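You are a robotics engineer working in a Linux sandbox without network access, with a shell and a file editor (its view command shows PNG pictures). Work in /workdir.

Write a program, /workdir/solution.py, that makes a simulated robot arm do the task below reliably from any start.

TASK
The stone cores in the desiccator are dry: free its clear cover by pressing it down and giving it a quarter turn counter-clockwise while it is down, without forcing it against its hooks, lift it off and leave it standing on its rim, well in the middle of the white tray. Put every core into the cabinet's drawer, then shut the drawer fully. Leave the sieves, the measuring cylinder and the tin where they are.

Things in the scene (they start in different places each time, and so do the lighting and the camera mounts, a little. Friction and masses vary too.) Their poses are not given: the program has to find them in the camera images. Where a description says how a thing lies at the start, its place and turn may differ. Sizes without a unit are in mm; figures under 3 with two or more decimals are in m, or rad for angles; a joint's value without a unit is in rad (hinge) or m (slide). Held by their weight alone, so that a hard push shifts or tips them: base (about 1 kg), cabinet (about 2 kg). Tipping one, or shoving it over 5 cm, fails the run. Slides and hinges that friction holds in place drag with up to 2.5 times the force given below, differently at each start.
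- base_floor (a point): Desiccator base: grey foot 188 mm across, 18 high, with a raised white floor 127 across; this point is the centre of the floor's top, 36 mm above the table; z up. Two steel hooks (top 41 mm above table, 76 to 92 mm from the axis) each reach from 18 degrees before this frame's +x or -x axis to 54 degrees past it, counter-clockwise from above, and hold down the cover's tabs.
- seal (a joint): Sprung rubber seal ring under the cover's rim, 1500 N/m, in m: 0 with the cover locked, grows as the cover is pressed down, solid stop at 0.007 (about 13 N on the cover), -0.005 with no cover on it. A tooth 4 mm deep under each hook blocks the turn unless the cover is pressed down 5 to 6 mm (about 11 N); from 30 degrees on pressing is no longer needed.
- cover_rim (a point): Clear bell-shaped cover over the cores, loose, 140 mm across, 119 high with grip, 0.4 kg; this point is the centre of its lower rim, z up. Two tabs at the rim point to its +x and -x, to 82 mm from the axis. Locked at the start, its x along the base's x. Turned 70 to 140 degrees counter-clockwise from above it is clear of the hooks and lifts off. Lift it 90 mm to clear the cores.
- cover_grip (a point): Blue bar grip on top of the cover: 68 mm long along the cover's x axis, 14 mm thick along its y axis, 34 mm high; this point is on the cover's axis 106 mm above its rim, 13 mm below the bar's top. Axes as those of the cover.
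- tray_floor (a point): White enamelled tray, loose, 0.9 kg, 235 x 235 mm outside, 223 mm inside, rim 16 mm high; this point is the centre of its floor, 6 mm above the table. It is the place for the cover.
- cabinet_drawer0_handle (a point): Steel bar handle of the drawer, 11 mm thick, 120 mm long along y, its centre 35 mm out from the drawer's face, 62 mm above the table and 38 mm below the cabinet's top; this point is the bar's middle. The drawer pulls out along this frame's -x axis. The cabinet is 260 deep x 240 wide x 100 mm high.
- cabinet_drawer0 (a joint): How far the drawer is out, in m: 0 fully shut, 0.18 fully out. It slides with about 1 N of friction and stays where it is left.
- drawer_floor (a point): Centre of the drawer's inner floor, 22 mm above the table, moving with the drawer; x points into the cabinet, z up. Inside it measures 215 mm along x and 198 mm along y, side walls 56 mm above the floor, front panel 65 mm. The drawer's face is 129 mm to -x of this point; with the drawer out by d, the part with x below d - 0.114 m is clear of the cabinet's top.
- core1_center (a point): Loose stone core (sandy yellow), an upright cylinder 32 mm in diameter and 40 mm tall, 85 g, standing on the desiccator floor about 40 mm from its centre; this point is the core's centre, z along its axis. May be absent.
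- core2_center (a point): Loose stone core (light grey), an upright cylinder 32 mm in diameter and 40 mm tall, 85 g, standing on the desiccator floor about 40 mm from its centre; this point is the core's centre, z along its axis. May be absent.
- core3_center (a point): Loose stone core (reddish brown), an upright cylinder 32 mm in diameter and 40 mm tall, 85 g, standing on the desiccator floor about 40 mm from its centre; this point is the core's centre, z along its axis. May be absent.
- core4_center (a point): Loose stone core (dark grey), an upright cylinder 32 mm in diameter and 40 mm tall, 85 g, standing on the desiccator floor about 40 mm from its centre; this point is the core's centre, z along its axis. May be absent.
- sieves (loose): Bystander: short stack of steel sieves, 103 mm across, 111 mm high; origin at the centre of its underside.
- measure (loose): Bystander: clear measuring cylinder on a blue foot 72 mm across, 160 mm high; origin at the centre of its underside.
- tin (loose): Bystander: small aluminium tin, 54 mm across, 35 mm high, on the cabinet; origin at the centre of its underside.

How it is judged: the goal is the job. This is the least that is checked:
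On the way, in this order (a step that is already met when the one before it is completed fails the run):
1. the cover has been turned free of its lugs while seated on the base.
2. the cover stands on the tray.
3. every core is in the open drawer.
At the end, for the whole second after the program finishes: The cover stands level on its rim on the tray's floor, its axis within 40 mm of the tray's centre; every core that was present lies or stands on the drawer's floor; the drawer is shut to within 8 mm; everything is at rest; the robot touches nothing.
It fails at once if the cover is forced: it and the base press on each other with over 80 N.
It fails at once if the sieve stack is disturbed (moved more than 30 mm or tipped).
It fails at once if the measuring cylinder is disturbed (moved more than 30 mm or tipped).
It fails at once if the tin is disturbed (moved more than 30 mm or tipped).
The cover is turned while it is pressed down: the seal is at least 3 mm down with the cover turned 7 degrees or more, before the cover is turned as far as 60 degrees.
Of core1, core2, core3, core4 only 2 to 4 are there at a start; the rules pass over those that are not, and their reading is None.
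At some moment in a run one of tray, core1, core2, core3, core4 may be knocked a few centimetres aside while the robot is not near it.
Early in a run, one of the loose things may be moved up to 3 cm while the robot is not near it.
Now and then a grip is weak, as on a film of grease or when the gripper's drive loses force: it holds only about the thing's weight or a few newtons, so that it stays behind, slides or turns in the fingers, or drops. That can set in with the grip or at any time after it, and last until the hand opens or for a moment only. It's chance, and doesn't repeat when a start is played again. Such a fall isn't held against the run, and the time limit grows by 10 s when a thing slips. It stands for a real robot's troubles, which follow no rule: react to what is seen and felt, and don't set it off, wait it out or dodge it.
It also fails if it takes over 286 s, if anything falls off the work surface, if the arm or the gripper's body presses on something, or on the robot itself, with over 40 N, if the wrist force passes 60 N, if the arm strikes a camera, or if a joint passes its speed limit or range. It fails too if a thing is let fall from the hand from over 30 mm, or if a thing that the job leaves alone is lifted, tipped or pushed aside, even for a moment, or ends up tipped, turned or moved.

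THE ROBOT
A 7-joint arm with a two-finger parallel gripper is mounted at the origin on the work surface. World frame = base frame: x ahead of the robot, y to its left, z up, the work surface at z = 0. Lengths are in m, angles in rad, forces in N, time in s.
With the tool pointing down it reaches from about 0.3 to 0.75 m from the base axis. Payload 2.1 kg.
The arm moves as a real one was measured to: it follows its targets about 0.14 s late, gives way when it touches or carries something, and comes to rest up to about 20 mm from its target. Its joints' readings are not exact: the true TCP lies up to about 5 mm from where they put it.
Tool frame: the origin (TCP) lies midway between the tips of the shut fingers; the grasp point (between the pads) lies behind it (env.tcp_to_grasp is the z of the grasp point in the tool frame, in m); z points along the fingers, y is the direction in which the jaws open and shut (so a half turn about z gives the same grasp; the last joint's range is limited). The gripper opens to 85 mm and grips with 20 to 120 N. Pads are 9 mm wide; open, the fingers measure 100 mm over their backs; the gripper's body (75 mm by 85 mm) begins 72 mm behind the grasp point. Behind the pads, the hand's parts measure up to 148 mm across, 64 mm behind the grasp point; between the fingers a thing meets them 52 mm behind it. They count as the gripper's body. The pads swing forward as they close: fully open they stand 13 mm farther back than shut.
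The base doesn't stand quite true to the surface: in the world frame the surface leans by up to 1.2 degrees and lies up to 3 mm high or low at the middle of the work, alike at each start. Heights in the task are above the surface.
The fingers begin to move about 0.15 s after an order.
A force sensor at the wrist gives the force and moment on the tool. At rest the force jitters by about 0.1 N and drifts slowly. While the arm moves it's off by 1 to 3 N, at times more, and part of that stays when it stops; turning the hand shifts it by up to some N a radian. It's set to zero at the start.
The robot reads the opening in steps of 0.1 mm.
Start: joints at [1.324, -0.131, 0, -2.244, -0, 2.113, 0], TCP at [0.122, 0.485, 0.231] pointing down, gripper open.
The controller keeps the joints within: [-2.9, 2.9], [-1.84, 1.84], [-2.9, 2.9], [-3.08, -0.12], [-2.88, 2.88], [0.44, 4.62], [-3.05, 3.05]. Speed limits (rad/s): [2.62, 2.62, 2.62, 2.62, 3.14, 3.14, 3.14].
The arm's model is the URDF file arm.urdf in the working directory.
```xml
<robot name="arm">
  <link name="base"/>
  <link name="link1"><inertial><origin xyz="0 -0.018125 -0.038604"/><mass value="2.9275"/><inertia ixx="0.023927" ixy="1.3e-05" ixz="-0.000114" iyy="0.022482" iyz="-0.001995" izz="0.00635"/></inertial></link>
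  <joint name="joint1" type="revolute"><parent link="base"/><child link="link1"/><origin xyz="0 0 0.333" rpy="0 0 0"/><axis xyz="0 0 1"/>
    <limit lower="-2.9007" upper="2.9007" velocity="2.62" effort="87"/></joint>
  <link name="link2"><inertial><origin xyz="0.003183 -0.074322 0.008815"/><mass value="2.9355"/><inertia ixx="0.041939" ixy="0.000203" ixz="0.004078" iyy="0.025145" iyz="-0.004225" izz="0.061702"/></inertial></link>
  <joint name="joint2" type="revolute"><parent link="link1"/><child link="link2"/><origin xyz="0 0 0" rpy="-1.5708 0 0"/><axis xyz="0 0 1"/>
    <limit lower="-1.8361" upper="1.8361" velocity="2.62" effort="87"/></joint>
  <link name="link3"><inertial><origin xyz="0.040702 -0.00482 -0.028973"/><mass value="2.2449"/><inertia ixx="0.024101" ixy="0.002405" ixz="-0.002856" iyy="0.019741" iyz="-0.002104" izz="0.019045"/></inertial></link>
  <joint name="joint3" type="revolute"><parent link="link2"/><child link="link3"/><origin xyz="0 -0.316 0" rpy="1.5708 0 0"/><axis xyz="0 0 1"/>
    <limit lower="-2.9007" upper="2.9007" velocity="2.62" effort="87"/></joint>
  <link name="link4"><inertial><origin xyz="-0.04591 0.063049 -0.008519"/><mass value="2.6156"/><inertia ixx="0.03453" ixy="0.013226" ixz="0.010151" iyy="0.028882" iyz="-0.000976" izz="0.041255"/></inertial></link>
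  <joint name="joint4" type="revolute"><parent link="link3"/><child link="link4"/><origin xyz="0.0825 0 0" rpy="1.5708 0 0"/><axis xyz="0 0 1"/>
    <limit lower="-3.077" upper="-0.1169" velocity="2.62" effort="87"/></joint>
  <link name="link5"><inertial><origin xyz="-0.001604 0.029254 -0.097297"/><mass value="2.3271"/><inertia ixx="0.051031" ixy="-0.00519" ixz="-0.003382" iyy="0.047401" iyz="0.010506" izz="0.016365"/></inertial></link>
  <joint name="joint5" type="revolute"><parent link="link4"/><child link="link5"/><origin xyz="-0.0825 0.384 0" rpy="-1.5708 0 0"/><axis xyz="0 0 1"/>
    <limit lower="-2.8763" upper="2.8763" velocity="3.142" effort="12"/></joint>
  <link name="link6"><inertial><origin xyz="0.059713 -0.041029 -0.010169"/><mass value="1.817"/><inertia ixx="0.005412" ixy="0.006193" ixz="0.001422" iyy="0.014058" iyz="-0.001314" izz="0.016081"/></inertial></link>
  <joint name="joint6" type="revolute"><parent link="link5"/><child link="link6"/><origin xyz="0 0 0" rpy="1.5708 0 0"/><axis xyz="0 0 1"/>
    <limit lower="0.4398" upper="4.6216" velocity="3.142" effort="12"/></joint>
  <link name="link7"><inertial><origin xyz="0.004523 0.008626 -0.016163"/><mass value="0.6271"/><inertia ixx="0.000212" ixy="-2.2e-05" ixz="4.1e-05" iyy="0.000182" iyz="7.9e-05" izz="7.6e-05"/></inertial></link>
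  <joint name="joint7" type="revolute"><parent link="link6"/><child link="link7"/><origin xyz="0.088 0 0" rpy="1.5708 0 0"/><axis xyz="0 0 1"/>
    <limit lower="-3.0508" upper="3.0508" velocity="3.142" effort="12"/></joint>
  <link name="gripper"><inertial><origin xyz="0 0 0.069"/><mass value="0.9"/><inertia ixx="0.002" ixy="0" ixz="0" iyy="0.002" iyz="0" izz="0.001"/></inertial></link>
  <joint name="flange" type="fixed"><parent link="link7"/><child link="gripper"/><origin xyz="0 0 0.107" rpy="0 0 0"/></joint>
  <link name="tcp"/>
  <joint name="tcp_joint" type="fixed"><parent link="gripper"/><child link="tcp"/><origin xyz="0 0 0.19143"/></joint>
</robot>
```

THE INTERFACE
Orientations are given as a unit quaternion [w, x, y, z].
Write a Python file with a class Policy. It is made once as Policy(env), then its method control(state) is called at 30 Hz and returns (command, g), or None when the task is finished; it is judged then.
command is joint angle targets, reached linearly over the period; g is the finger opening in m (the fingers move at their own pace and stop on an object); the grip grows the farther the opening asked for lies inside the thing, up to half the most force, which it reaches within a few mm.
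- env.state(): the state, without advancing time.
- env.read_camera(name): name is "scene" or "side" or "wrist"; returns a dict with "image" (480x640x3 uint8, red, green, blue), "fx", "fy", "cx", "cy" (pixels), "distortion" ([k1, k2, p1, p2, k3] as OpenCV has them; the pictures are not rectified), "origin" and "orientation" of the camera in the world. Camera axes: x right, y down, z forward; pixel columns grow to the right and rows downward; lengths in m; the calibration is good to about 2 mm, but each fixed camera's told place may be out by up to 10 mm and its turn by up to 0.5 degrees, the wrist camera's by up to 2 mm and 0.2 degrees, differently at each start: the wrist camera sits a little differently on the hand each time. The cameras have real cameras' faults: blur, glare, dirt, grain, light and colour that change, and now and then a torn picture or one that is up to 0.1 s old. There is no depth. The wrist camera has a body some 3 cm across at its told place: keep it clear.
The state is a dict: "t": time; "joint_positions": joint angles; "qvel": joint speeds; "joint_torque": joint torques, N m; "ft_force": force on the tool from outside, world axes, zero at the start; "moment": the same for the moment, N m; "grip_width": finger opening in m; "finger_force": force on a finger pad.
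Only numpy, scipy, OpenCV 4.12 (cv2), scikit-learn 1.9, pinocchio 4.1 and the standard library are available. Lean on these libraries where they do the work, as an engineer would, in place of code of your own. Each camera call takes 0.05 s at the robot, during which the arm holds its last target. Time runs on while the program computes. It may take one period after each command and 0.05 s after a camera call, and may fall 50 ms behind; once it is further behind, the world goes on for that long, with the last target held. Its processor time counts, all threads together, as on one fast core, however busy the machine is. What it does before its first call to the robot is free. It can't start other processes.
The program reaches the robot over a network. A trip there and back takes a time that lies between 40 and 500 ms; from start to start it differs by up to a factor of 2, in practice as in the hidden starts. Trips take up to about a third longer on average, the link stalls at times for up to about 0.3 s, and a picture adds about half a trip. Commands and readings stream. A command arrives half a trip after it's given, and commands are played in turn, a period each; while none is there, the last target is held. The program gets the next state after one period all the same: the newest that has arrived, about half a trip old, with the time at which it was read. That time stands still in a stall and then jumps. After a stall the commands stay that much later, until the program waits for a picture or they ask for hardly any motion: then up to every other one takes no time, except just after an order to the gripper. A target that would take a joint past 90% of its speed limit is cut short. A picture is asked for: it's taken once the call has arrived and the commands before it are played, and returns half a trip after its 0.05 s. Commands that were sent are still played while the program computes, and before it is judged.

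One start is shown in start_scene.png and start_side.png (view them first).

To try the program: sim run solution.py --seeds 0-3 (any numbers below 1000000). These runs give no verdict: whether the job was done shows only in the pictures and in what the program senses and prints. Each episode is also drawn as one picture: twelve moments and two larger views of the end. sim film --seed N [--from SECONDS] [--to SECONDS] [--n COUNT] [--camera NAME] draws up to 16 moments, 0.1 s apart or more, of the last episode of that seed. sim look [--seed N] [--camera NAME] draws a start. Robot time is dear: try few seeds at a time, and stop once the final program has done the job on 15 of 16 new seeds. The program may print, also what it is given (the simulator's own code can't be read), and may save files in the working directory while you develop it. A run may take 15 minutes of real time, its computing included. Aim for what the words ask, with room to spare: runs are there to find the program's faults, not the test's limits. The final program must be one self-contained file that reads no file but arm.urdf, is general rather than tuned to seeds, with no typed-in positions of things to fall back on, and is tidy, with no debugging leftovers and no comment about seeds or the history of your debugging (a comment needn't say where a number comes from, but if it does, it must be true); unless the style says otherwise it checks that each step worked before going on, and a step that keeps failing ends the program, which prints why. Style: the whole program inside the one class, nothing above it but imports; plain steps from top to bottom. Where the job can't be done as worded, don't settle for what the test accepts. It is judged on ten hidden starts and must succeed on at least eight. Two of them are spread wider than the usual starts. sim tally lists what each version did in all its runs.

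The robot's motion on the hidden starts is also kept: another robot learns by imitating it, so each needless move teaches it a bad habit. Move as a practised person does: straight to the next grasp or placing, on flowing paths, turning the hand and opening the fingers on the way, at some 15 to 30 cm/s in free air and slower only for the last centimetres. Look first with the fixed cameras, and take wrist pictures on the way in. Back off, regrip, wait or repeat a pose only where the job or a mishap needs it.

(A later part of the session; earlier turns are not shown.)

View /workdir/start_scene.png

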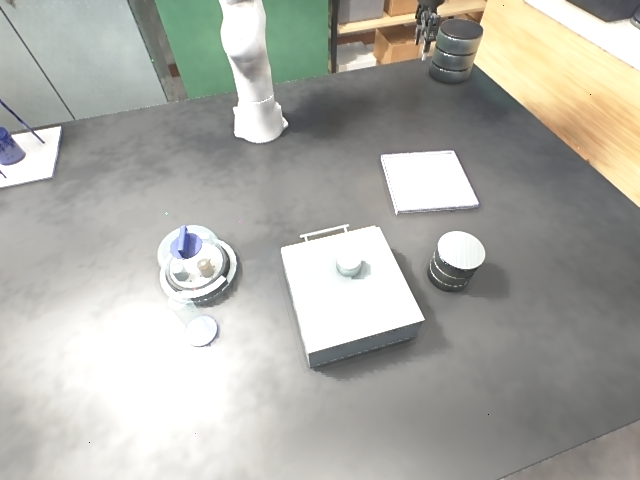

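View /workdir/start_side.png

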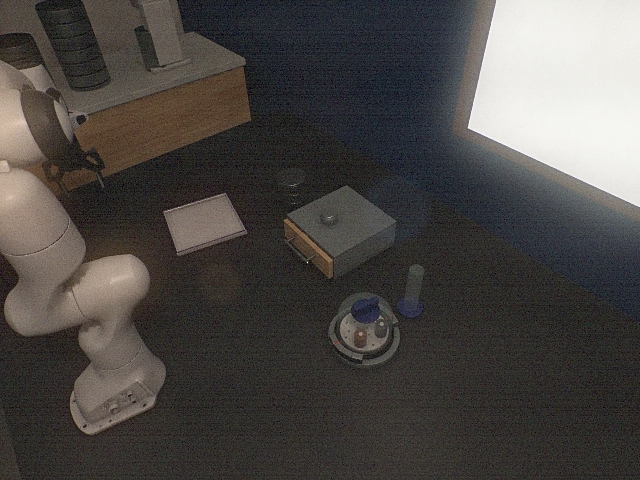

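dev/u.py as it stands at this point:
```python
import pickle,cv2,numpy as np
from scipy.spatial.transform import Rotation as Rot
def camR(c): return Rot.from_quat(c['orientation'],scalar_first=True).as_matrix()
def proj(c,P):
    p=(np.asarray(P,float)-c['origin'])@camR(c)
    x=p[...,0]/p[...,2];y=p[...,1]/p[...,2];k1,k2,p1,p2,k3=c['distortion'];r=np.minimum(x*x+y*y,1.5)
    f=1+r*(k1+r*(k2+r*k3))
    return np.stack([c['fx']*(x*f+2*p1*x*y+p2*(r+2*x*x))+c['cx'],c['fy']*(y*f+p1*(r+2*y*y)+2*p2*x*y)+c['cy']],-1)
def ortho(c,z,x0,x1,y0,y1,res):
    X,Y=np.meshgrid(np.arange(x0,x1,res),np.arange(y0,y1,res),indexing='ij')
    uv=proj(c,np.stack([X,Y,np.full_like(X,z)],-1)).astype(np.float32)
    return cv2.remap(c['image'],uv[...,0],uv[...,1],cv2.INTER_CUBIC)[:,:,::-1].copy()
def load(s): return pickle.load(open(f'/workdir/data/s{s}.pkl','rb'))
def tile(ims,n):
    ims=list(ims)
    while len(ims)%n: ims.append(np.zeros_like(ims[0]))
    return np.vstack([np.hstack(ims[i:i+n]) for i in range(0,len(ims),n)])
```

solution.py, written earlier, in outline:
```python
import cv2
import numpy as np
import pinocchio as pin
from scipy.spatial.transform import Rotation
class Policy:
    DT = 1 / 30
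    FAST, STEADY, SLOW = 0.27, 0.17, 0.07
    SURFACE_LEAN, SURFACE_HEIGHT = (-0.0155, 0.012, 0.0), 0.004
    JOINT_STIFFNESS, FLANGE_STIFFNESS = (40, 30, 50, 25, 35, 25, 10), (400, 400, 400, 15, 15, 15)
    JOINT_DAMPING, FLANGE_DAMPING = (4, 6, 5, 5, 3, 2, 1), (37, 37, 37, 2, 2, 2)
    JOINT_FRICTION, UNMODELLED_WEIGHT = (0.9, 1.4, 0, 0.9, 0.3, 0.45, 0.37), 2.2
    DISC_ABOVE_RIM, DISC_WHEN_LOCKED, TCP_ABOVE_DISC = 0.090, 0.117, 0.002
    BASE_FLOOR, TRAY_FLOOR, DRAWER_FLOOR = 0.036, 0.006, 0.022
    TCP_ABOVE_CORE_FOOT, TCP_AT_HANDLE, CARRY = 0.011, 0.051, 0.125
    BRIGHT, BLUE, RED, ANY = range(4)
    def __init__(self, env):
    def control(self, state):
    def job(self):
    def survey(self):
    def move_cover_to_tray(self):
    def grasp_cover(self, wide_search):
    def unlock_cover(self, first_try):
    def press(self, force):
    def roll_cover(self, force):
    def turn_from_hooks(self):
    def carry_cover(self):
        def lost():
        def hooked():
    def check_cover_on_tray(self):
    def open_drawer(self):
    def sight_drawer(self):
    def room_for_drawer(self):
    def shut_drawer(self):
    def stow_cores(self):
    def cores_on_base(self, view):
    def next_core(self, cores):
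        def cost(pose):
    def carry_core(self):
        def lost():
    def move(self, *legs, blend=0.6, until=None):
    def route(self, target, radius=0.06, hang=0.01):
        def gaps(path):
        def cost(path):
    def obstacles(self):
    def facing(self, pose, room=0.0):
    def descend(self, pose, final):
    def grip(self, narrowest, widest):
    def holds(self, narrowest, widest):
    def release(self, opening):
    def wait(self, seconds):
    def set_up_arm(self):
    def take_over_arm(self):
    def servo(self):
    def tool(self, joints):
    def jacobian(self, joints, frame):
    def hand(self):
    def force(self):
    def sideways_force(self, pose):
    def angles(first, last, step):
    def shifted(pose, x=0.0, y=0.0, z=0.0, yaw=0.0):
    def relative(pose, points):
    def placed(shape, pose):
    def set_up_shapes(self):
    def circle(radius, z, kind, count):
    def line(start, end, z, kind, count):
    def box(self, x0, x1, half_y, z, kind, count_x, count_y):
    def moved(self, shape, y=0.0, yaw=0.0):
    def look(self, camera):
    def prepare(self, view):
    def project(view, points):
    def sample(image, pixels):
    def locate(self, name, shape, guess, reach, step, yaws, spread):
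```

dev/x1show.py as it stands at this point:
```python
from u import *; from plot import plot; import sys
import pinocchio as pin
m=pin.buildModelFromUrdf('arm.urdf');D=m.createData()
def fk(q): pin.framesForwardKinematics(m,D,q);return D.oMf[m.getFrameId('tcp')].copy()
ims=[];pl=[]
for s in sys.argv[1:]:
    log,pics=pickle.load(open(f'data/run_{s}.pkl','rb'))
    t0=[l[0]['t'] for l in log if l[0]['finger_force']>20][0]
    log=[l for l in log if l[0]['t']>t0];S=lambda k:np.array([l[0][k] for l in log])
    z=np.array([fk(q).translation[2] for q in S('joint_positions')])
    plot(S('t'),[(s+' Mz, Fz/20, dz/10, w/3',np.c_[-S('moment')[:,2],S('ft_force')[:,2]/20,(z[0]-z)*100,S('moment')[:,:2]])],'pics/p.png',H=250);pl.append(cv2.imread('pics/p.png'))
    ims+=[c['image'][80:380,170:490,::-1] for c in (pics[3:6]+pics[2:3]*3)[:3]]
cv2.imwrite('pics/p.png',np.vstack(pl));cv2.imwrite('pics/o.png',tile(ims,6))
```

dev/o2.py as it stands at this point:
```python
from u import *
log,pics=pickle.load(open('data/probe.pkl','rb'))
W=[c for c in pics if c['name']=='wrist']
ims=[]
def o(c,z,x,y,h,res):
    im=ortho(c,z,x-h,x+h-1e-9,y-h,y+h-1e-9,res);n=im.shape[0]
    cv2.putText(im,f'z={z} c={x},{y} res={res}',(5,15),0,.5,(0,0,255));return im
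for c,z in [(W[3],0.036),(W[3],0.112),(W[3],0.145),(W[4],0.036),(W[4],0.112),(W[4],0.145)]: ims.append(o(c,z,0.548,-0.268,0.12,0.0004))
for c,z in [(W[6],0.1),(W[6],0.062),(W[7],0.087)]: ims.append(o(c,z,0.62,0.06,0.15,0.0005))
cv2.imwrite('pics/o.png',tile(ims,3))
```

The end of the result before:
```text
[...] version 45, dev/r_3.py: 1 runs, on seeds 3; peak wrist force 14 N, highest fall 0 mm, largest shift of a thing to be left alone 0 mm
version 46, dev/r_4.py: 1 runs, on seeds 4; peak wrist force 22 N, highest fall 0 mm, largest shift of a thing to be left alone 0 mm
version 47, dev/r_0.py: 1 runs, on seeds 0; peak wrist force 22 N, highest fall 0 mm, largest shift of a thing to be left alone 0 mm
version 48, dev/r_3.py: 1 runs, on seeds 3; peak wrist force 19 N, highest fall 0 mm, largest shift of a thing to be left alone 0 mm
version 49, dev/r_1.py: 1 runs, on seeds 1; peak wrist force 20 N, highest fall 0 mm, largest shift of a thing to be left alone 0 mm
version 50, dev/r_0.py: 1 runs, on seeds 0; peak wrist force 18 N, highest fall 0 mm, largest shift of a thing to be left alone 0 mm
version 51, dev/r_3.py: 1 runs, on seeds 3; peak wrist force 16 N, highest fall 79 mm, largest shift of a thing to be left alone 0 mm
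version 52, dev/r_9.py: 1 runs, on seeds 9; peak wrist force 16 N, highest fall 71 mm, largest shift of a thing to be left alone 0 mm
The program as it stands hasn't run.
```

```bash
cd /workdir && cat > dev/cp.py <<'E'
from u import *
ims=[]
for s in (0,3,9):
    log,pics=pickle.load(open(f'data/run_{s}.pkl','rb'))
    for i,c in enumerate(pics):
        print(s,i,c['name'],'%.1f'%c['st']['t'],c['goal'].round(3))
        if c['name']=='wrist' and 'shut' in c['ctx'] and np.linalg.norm((c['goal']-c['ctx']['base'])[:2])<0.1:
            im=c['image'][:,:,::-1].copy();cv2.putText(im,'%d %d'%(s,i),(5,25),0,.8,(0,0,255),2);ims.append(im)
cv2.imwrite('pics/o.png',tile(ims,3))
E
python dev/cp.py; cat data/out_3.txt
```

View /workdir/pics/o.png

View /workdir/start_scene.png

View /workdir/start_side.png

```text
0 0 scene 0.1 [0.119 0.481 0.236 1.324]
0 1 side 0.2 [0.119 0.481 0.236 1.324]
0 2 wrist 2.4 [ 0.464  0.414  0.197 -0.611]
0 3 wrist 6.9 [0.472 0.407 0.111 0.329]
0 4 wrist 8.2 [0.472 0.407 0.116 1.176]
0 5 wrist 12.3 [ 0.392 -0.306  0.152  1.641]
0 6 wrist 15.9 [ 5.050e-01 -1.000e-03  1.600e-01  1.641e+00]
0 7 wrist 22.4 [0.499 0.407 0.16  0.08 ]
0 8 wrist 31.1 [0.434 0.396 0.147 0.08 ]
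0 9 scene 36.8 [ 0.471 -0.018  0.11   0.08 ]
0 10 side 36.9 [ 0.471 -0.018  0.11   0.08 ]
0 11 wrist 37.0 [ 0.471 -0.018  0.11   0.08 ]
3 0 scene 0.1 [0.119 0.481 0.236 1.324]
3 1 side 0.2 [0.119 0.481 0.236 1.324]
3 2 wrist 4.6 [ 0.464 -0.378  0.197  0.087]
3 3 wrist 9.2 [ 0.46  -0.377  0.112  0.988]
3 4 wrist 10.5 [ 0.46  -0.377  0.117  1.782]
3 5 wrist 14.3 [0.374 0.258 0.152 1.571]
3 6 wrist 17.3 [0.512 0.087 0.16  1.571]
3 7 wrist 23.4 [ 0.49  -0.378  0.16  -0.009]
3 8 wrist 32.0 [ 0.484 -0.343  0.146 -0.009]
3 9 wrist 40.3 [ 0.437 -0.409  0.146 -0.533]
3 10 wrist 48.6 [ 0.431 -0.354  0.146 -0.009]
3 11 wrist 59.6 [ 0.511  0.063  0.163 -1.58 ]
3 12 scene 59.8 [ 0.511  0.063  0.163 -1.58 ]
3 13 side 59.9 [ 0.511  0.063  0.163 -1.58 ]
3 14 wrist 60.0 [ 0.511  0.063  0.163 -1.58 ]
9 0 scene 0.1 [0.119 0.481 0.236 1.324]
9 1 side 0.2 [0.119 0.481 0.236 1.324]
9 2 wrist 4.7 [ 0.368 -0.396  0.197 -2.793]
9 3 wrist 9.2 [ 0.374 -0.401  0.113 -1.904]
9 4 wrist 10.5 [ 0.374 -0.401  0.118 -1.136]
9 5 wrist 14.9 [ 0.5    0.378  0.152 -1.641]
9 6 wrist 18.8 [ 0.469 -0.029  0.16  -1.641]
9 7 wrist 25.0 [ 0.402 -0.401  0.16  -0.096]
9 8 wrist 33.3 [ 0.388 -0.363  0.146 -0.096]
9 9 wrist 41.3 [ 0.358 -0.433  0.146 -0.096]
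9 10 wrist 48.9 [ 0.335 -0.379  0.145 -0.096]
9 11 wrist 59.9 [ 0.476 -0.027  0.159 -1.667]
9 12 scene 60.0 [ 0.476 -0.027  0.159 -1.667]
9 13 side 60.1 [ 0.476 -0.027  0.159 -1.667]
9 14 wrist 60.2 [ 0.476 -0.027  0.159 -1.667]
seed 3: ran (61.35 s, 0.14 s of it while the program computed)
  peaks (forces smoothed over 0.04 s; joint_speed as a share of its limit): {'wrist_N': 15.9, 'joint_speed': 0.6}
  printed:
    4.6 cover [ 0.4589 -0.3762  0.1165  0.0916] moved [-0.0051  0.0018 -0.0005  0.0044] score 0.65 1
    6.1 grip True 11.5 61 [ 1.1 -0.8 -0.5 -4.1] [-1.4  1.9  4.1]
    9.2 turned 44
    10.5 turned 92
    14.3 tray [ 0.3625  0.2553 -0.0046  1.4147] moved [-0.0115 -0.0027 -0.0046  0.0184] score 0.55 1
    15.1 release 11.5 61 [0.3621 0.2544 0.0988 1.5776] [-0.4 -1.   2.7  6.8] [-0.1 -1.3  2.5]
    17.3 handle [ 0.5068  0.0785  0.0032 -0.0092] moved [-0.0052  0.0065  0.0032 -0.0092] score 0.79 1
    out 0.0100 room 0.081
    19.0 grip True 6.6 60 [ 0.5 -0.1 -1.6  0.5] [-0.2  0.4  2.5]
    20.2 release 6.6 60 [0.4339 0.0794 0.0529 1.5614] [ 2.1  0.2 -1.3 -0.2] [ 3.8  0.  -1.9]
    core [-0.0225 -0.033   0.      0.    ] 0.727864
    core [ 0.0345 -0.024   0.      0.    ] 0.6322424
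    core [0.0255 0.0345 0.     0.    ] 0.54818046
    core [-0.0285  0.0225  0.      0.    ] 0.33400443
    25.1 grip True 29.2 59 [ 0.6 -0.3 -0.1 -9.5] [ 0.1  0.3 -0.6]
    28.6 release 29.2 60 [ 0.5398  0.1318  0.0334 -0.0103] [-0.5 -0.4 -1.  -1.1] [-3.5  1.2 10.1]
    core [-0.0225 -0.033   0.      0.    ] 0.74663675
    core [0.0255 0.0345 0.     0.    ] 0.6406268
    core [-0.0285  0.0225  0.      0.    ] 0.41920024
    core [-0.054 -0.015  0.     0.   ] 0.24756779
    33.6 grip True 29.2 59 [ 0.6 -0.5 -0.4  1.1] [-0.   0.1 -0.9]
    36.9 release 29.2 59 [ 0.5141  0.0957  0.0332 -0.0159] [ 1.  -0.8 -1.  -6.7] [-0.3  0.1 -1. ]
    core [-0.0225 -0.033   0.      0.    ] 0.8533711
    core [-0.0285  0.0225  0.      0.    ] 0.5852413
    core [-0.0525 -0.0285  0.      0.    ] 0.32553422
    42.0 grip True 29.2 60 [ 0.6  0.  -0.8  1.3] [0.1 0.8 4.4]
    45.4 release 29.2 59 [ 0.5399  0.0589  0.0326 -0.0135] [ 0.2 -1.3 -1.6 -4.3] [ 0.3  0.9 -0.8]
    core [-0.027   0.0225  0.      0.    ] 0.57540894
    core [ 0.006 -0.042  0.     0.   ] 0.3199543
    50.2 grip True 29.2 59 [ 0.6 -0.5 -0.4  0. ] [-0.4  0.1 -0.3]
    53.3 release 29.2 59 [ 0.5133  0.0232  0.0325 -0.0193] [  0.9  -1.3  -1.6 -10.1] [ 0.   0.5 -0.4]
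    59.6 handle [ 0.5173  0.0828  0.0051 -0.0124] moved [ 0.0062  0.0043  0.0019 -0.0032] score 0.76 1
    Done: the cover is on the tray and 4 cores are in the shut drawer.
seed 3 drawn, picture: /workdir/pics/film_74_3.png
1 run
```

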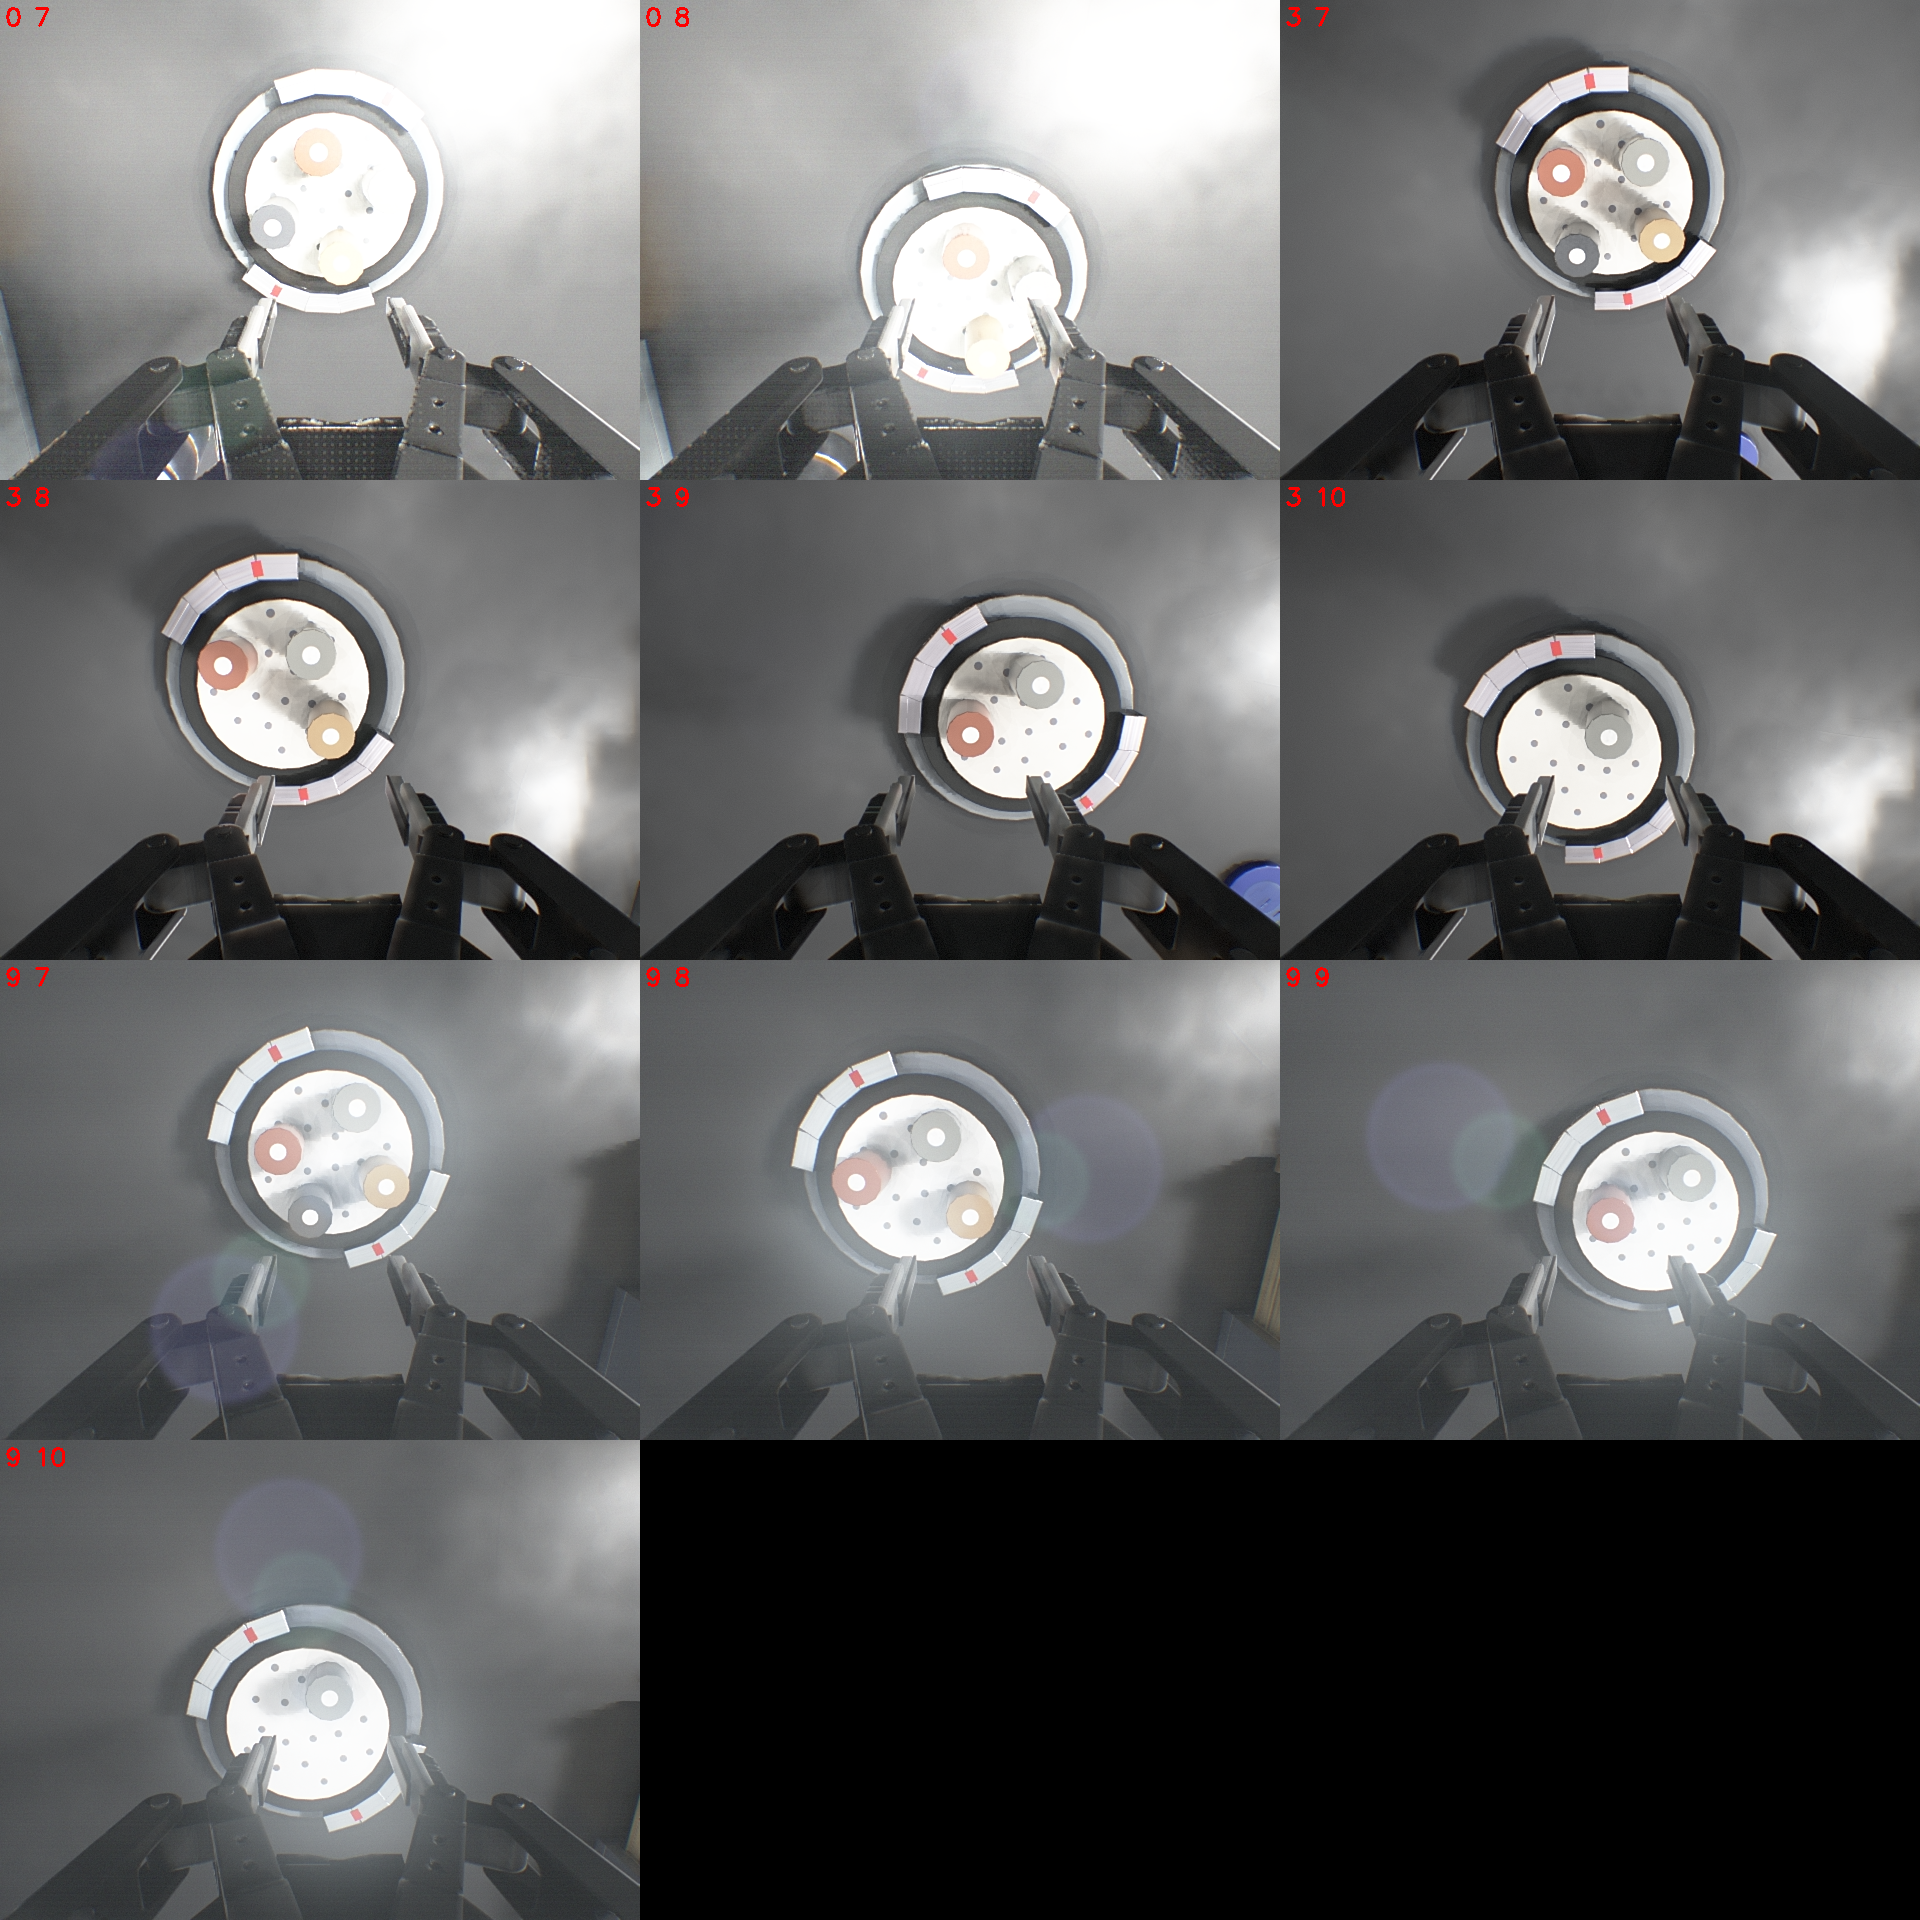

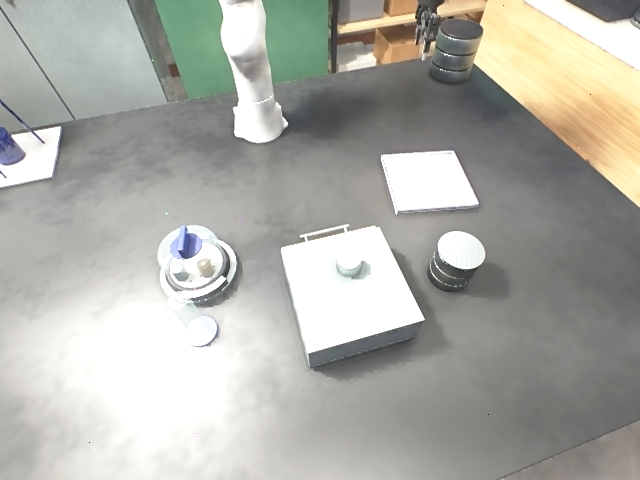

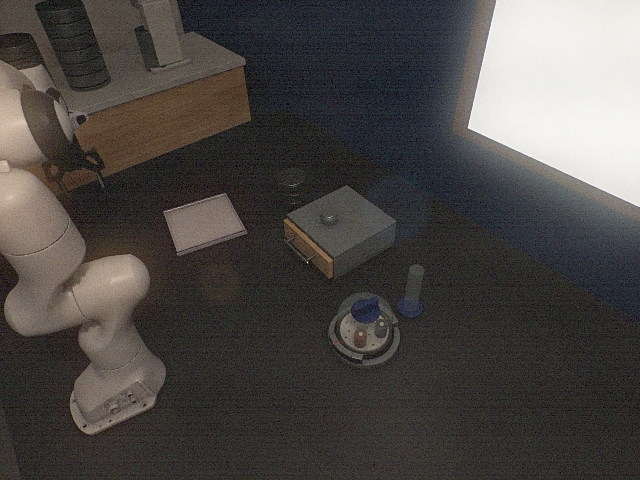

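```bash
cd /workdir && cat > dev/cp2.py <<'E'
from u import *
import sys; sys.path.insert(0,'.')
from solution import Policy
P=Policy(None)
ims=[]
d=load(0); print(type(d), d.keys() if isinstance(d,dict) else len(d))
for s in range(24):
    d=load(s)
    views=[P.prepare(dict(d[k])) for k in('scene','side')]
    b,sc=P.search(views,P.desiccator_shape,np.array([.5,0,0,0]),(.36,.66),.006)
    for v in views:
        u,w=P.project(v,b[:3]+[0,0,.05]).round().astype(int)
        im=cv2.getRectSubPix(v['image'],(90,90),(float(u),float(w)))[:,:,::-1]
        im=cv2.resize(im,(240,240),interpolation=cv2.INTER_CUBIC);cv2.putText(im,str(s),(3,20),0,.6,(0,0,255),2);ims.append(im)
cv2.imwrite('pics/o.png',tile(ims,8))
E
python dev/cp2.py
```

View /workdir/pics/o.png

```text
<class 'dict'> dict_keys(['st', 'scene', 'side', 'wrist'])
Traceback (most recent call last):
  File "/workdir/dev/cp2.py", line 9, in <module>
    views=[P.prepare(dict(d[k])) for k in('scene','side')]
                     ~~~~^^^^^^
ValueError: dictionary update sequence element #0 has length 8; 2 is required
```

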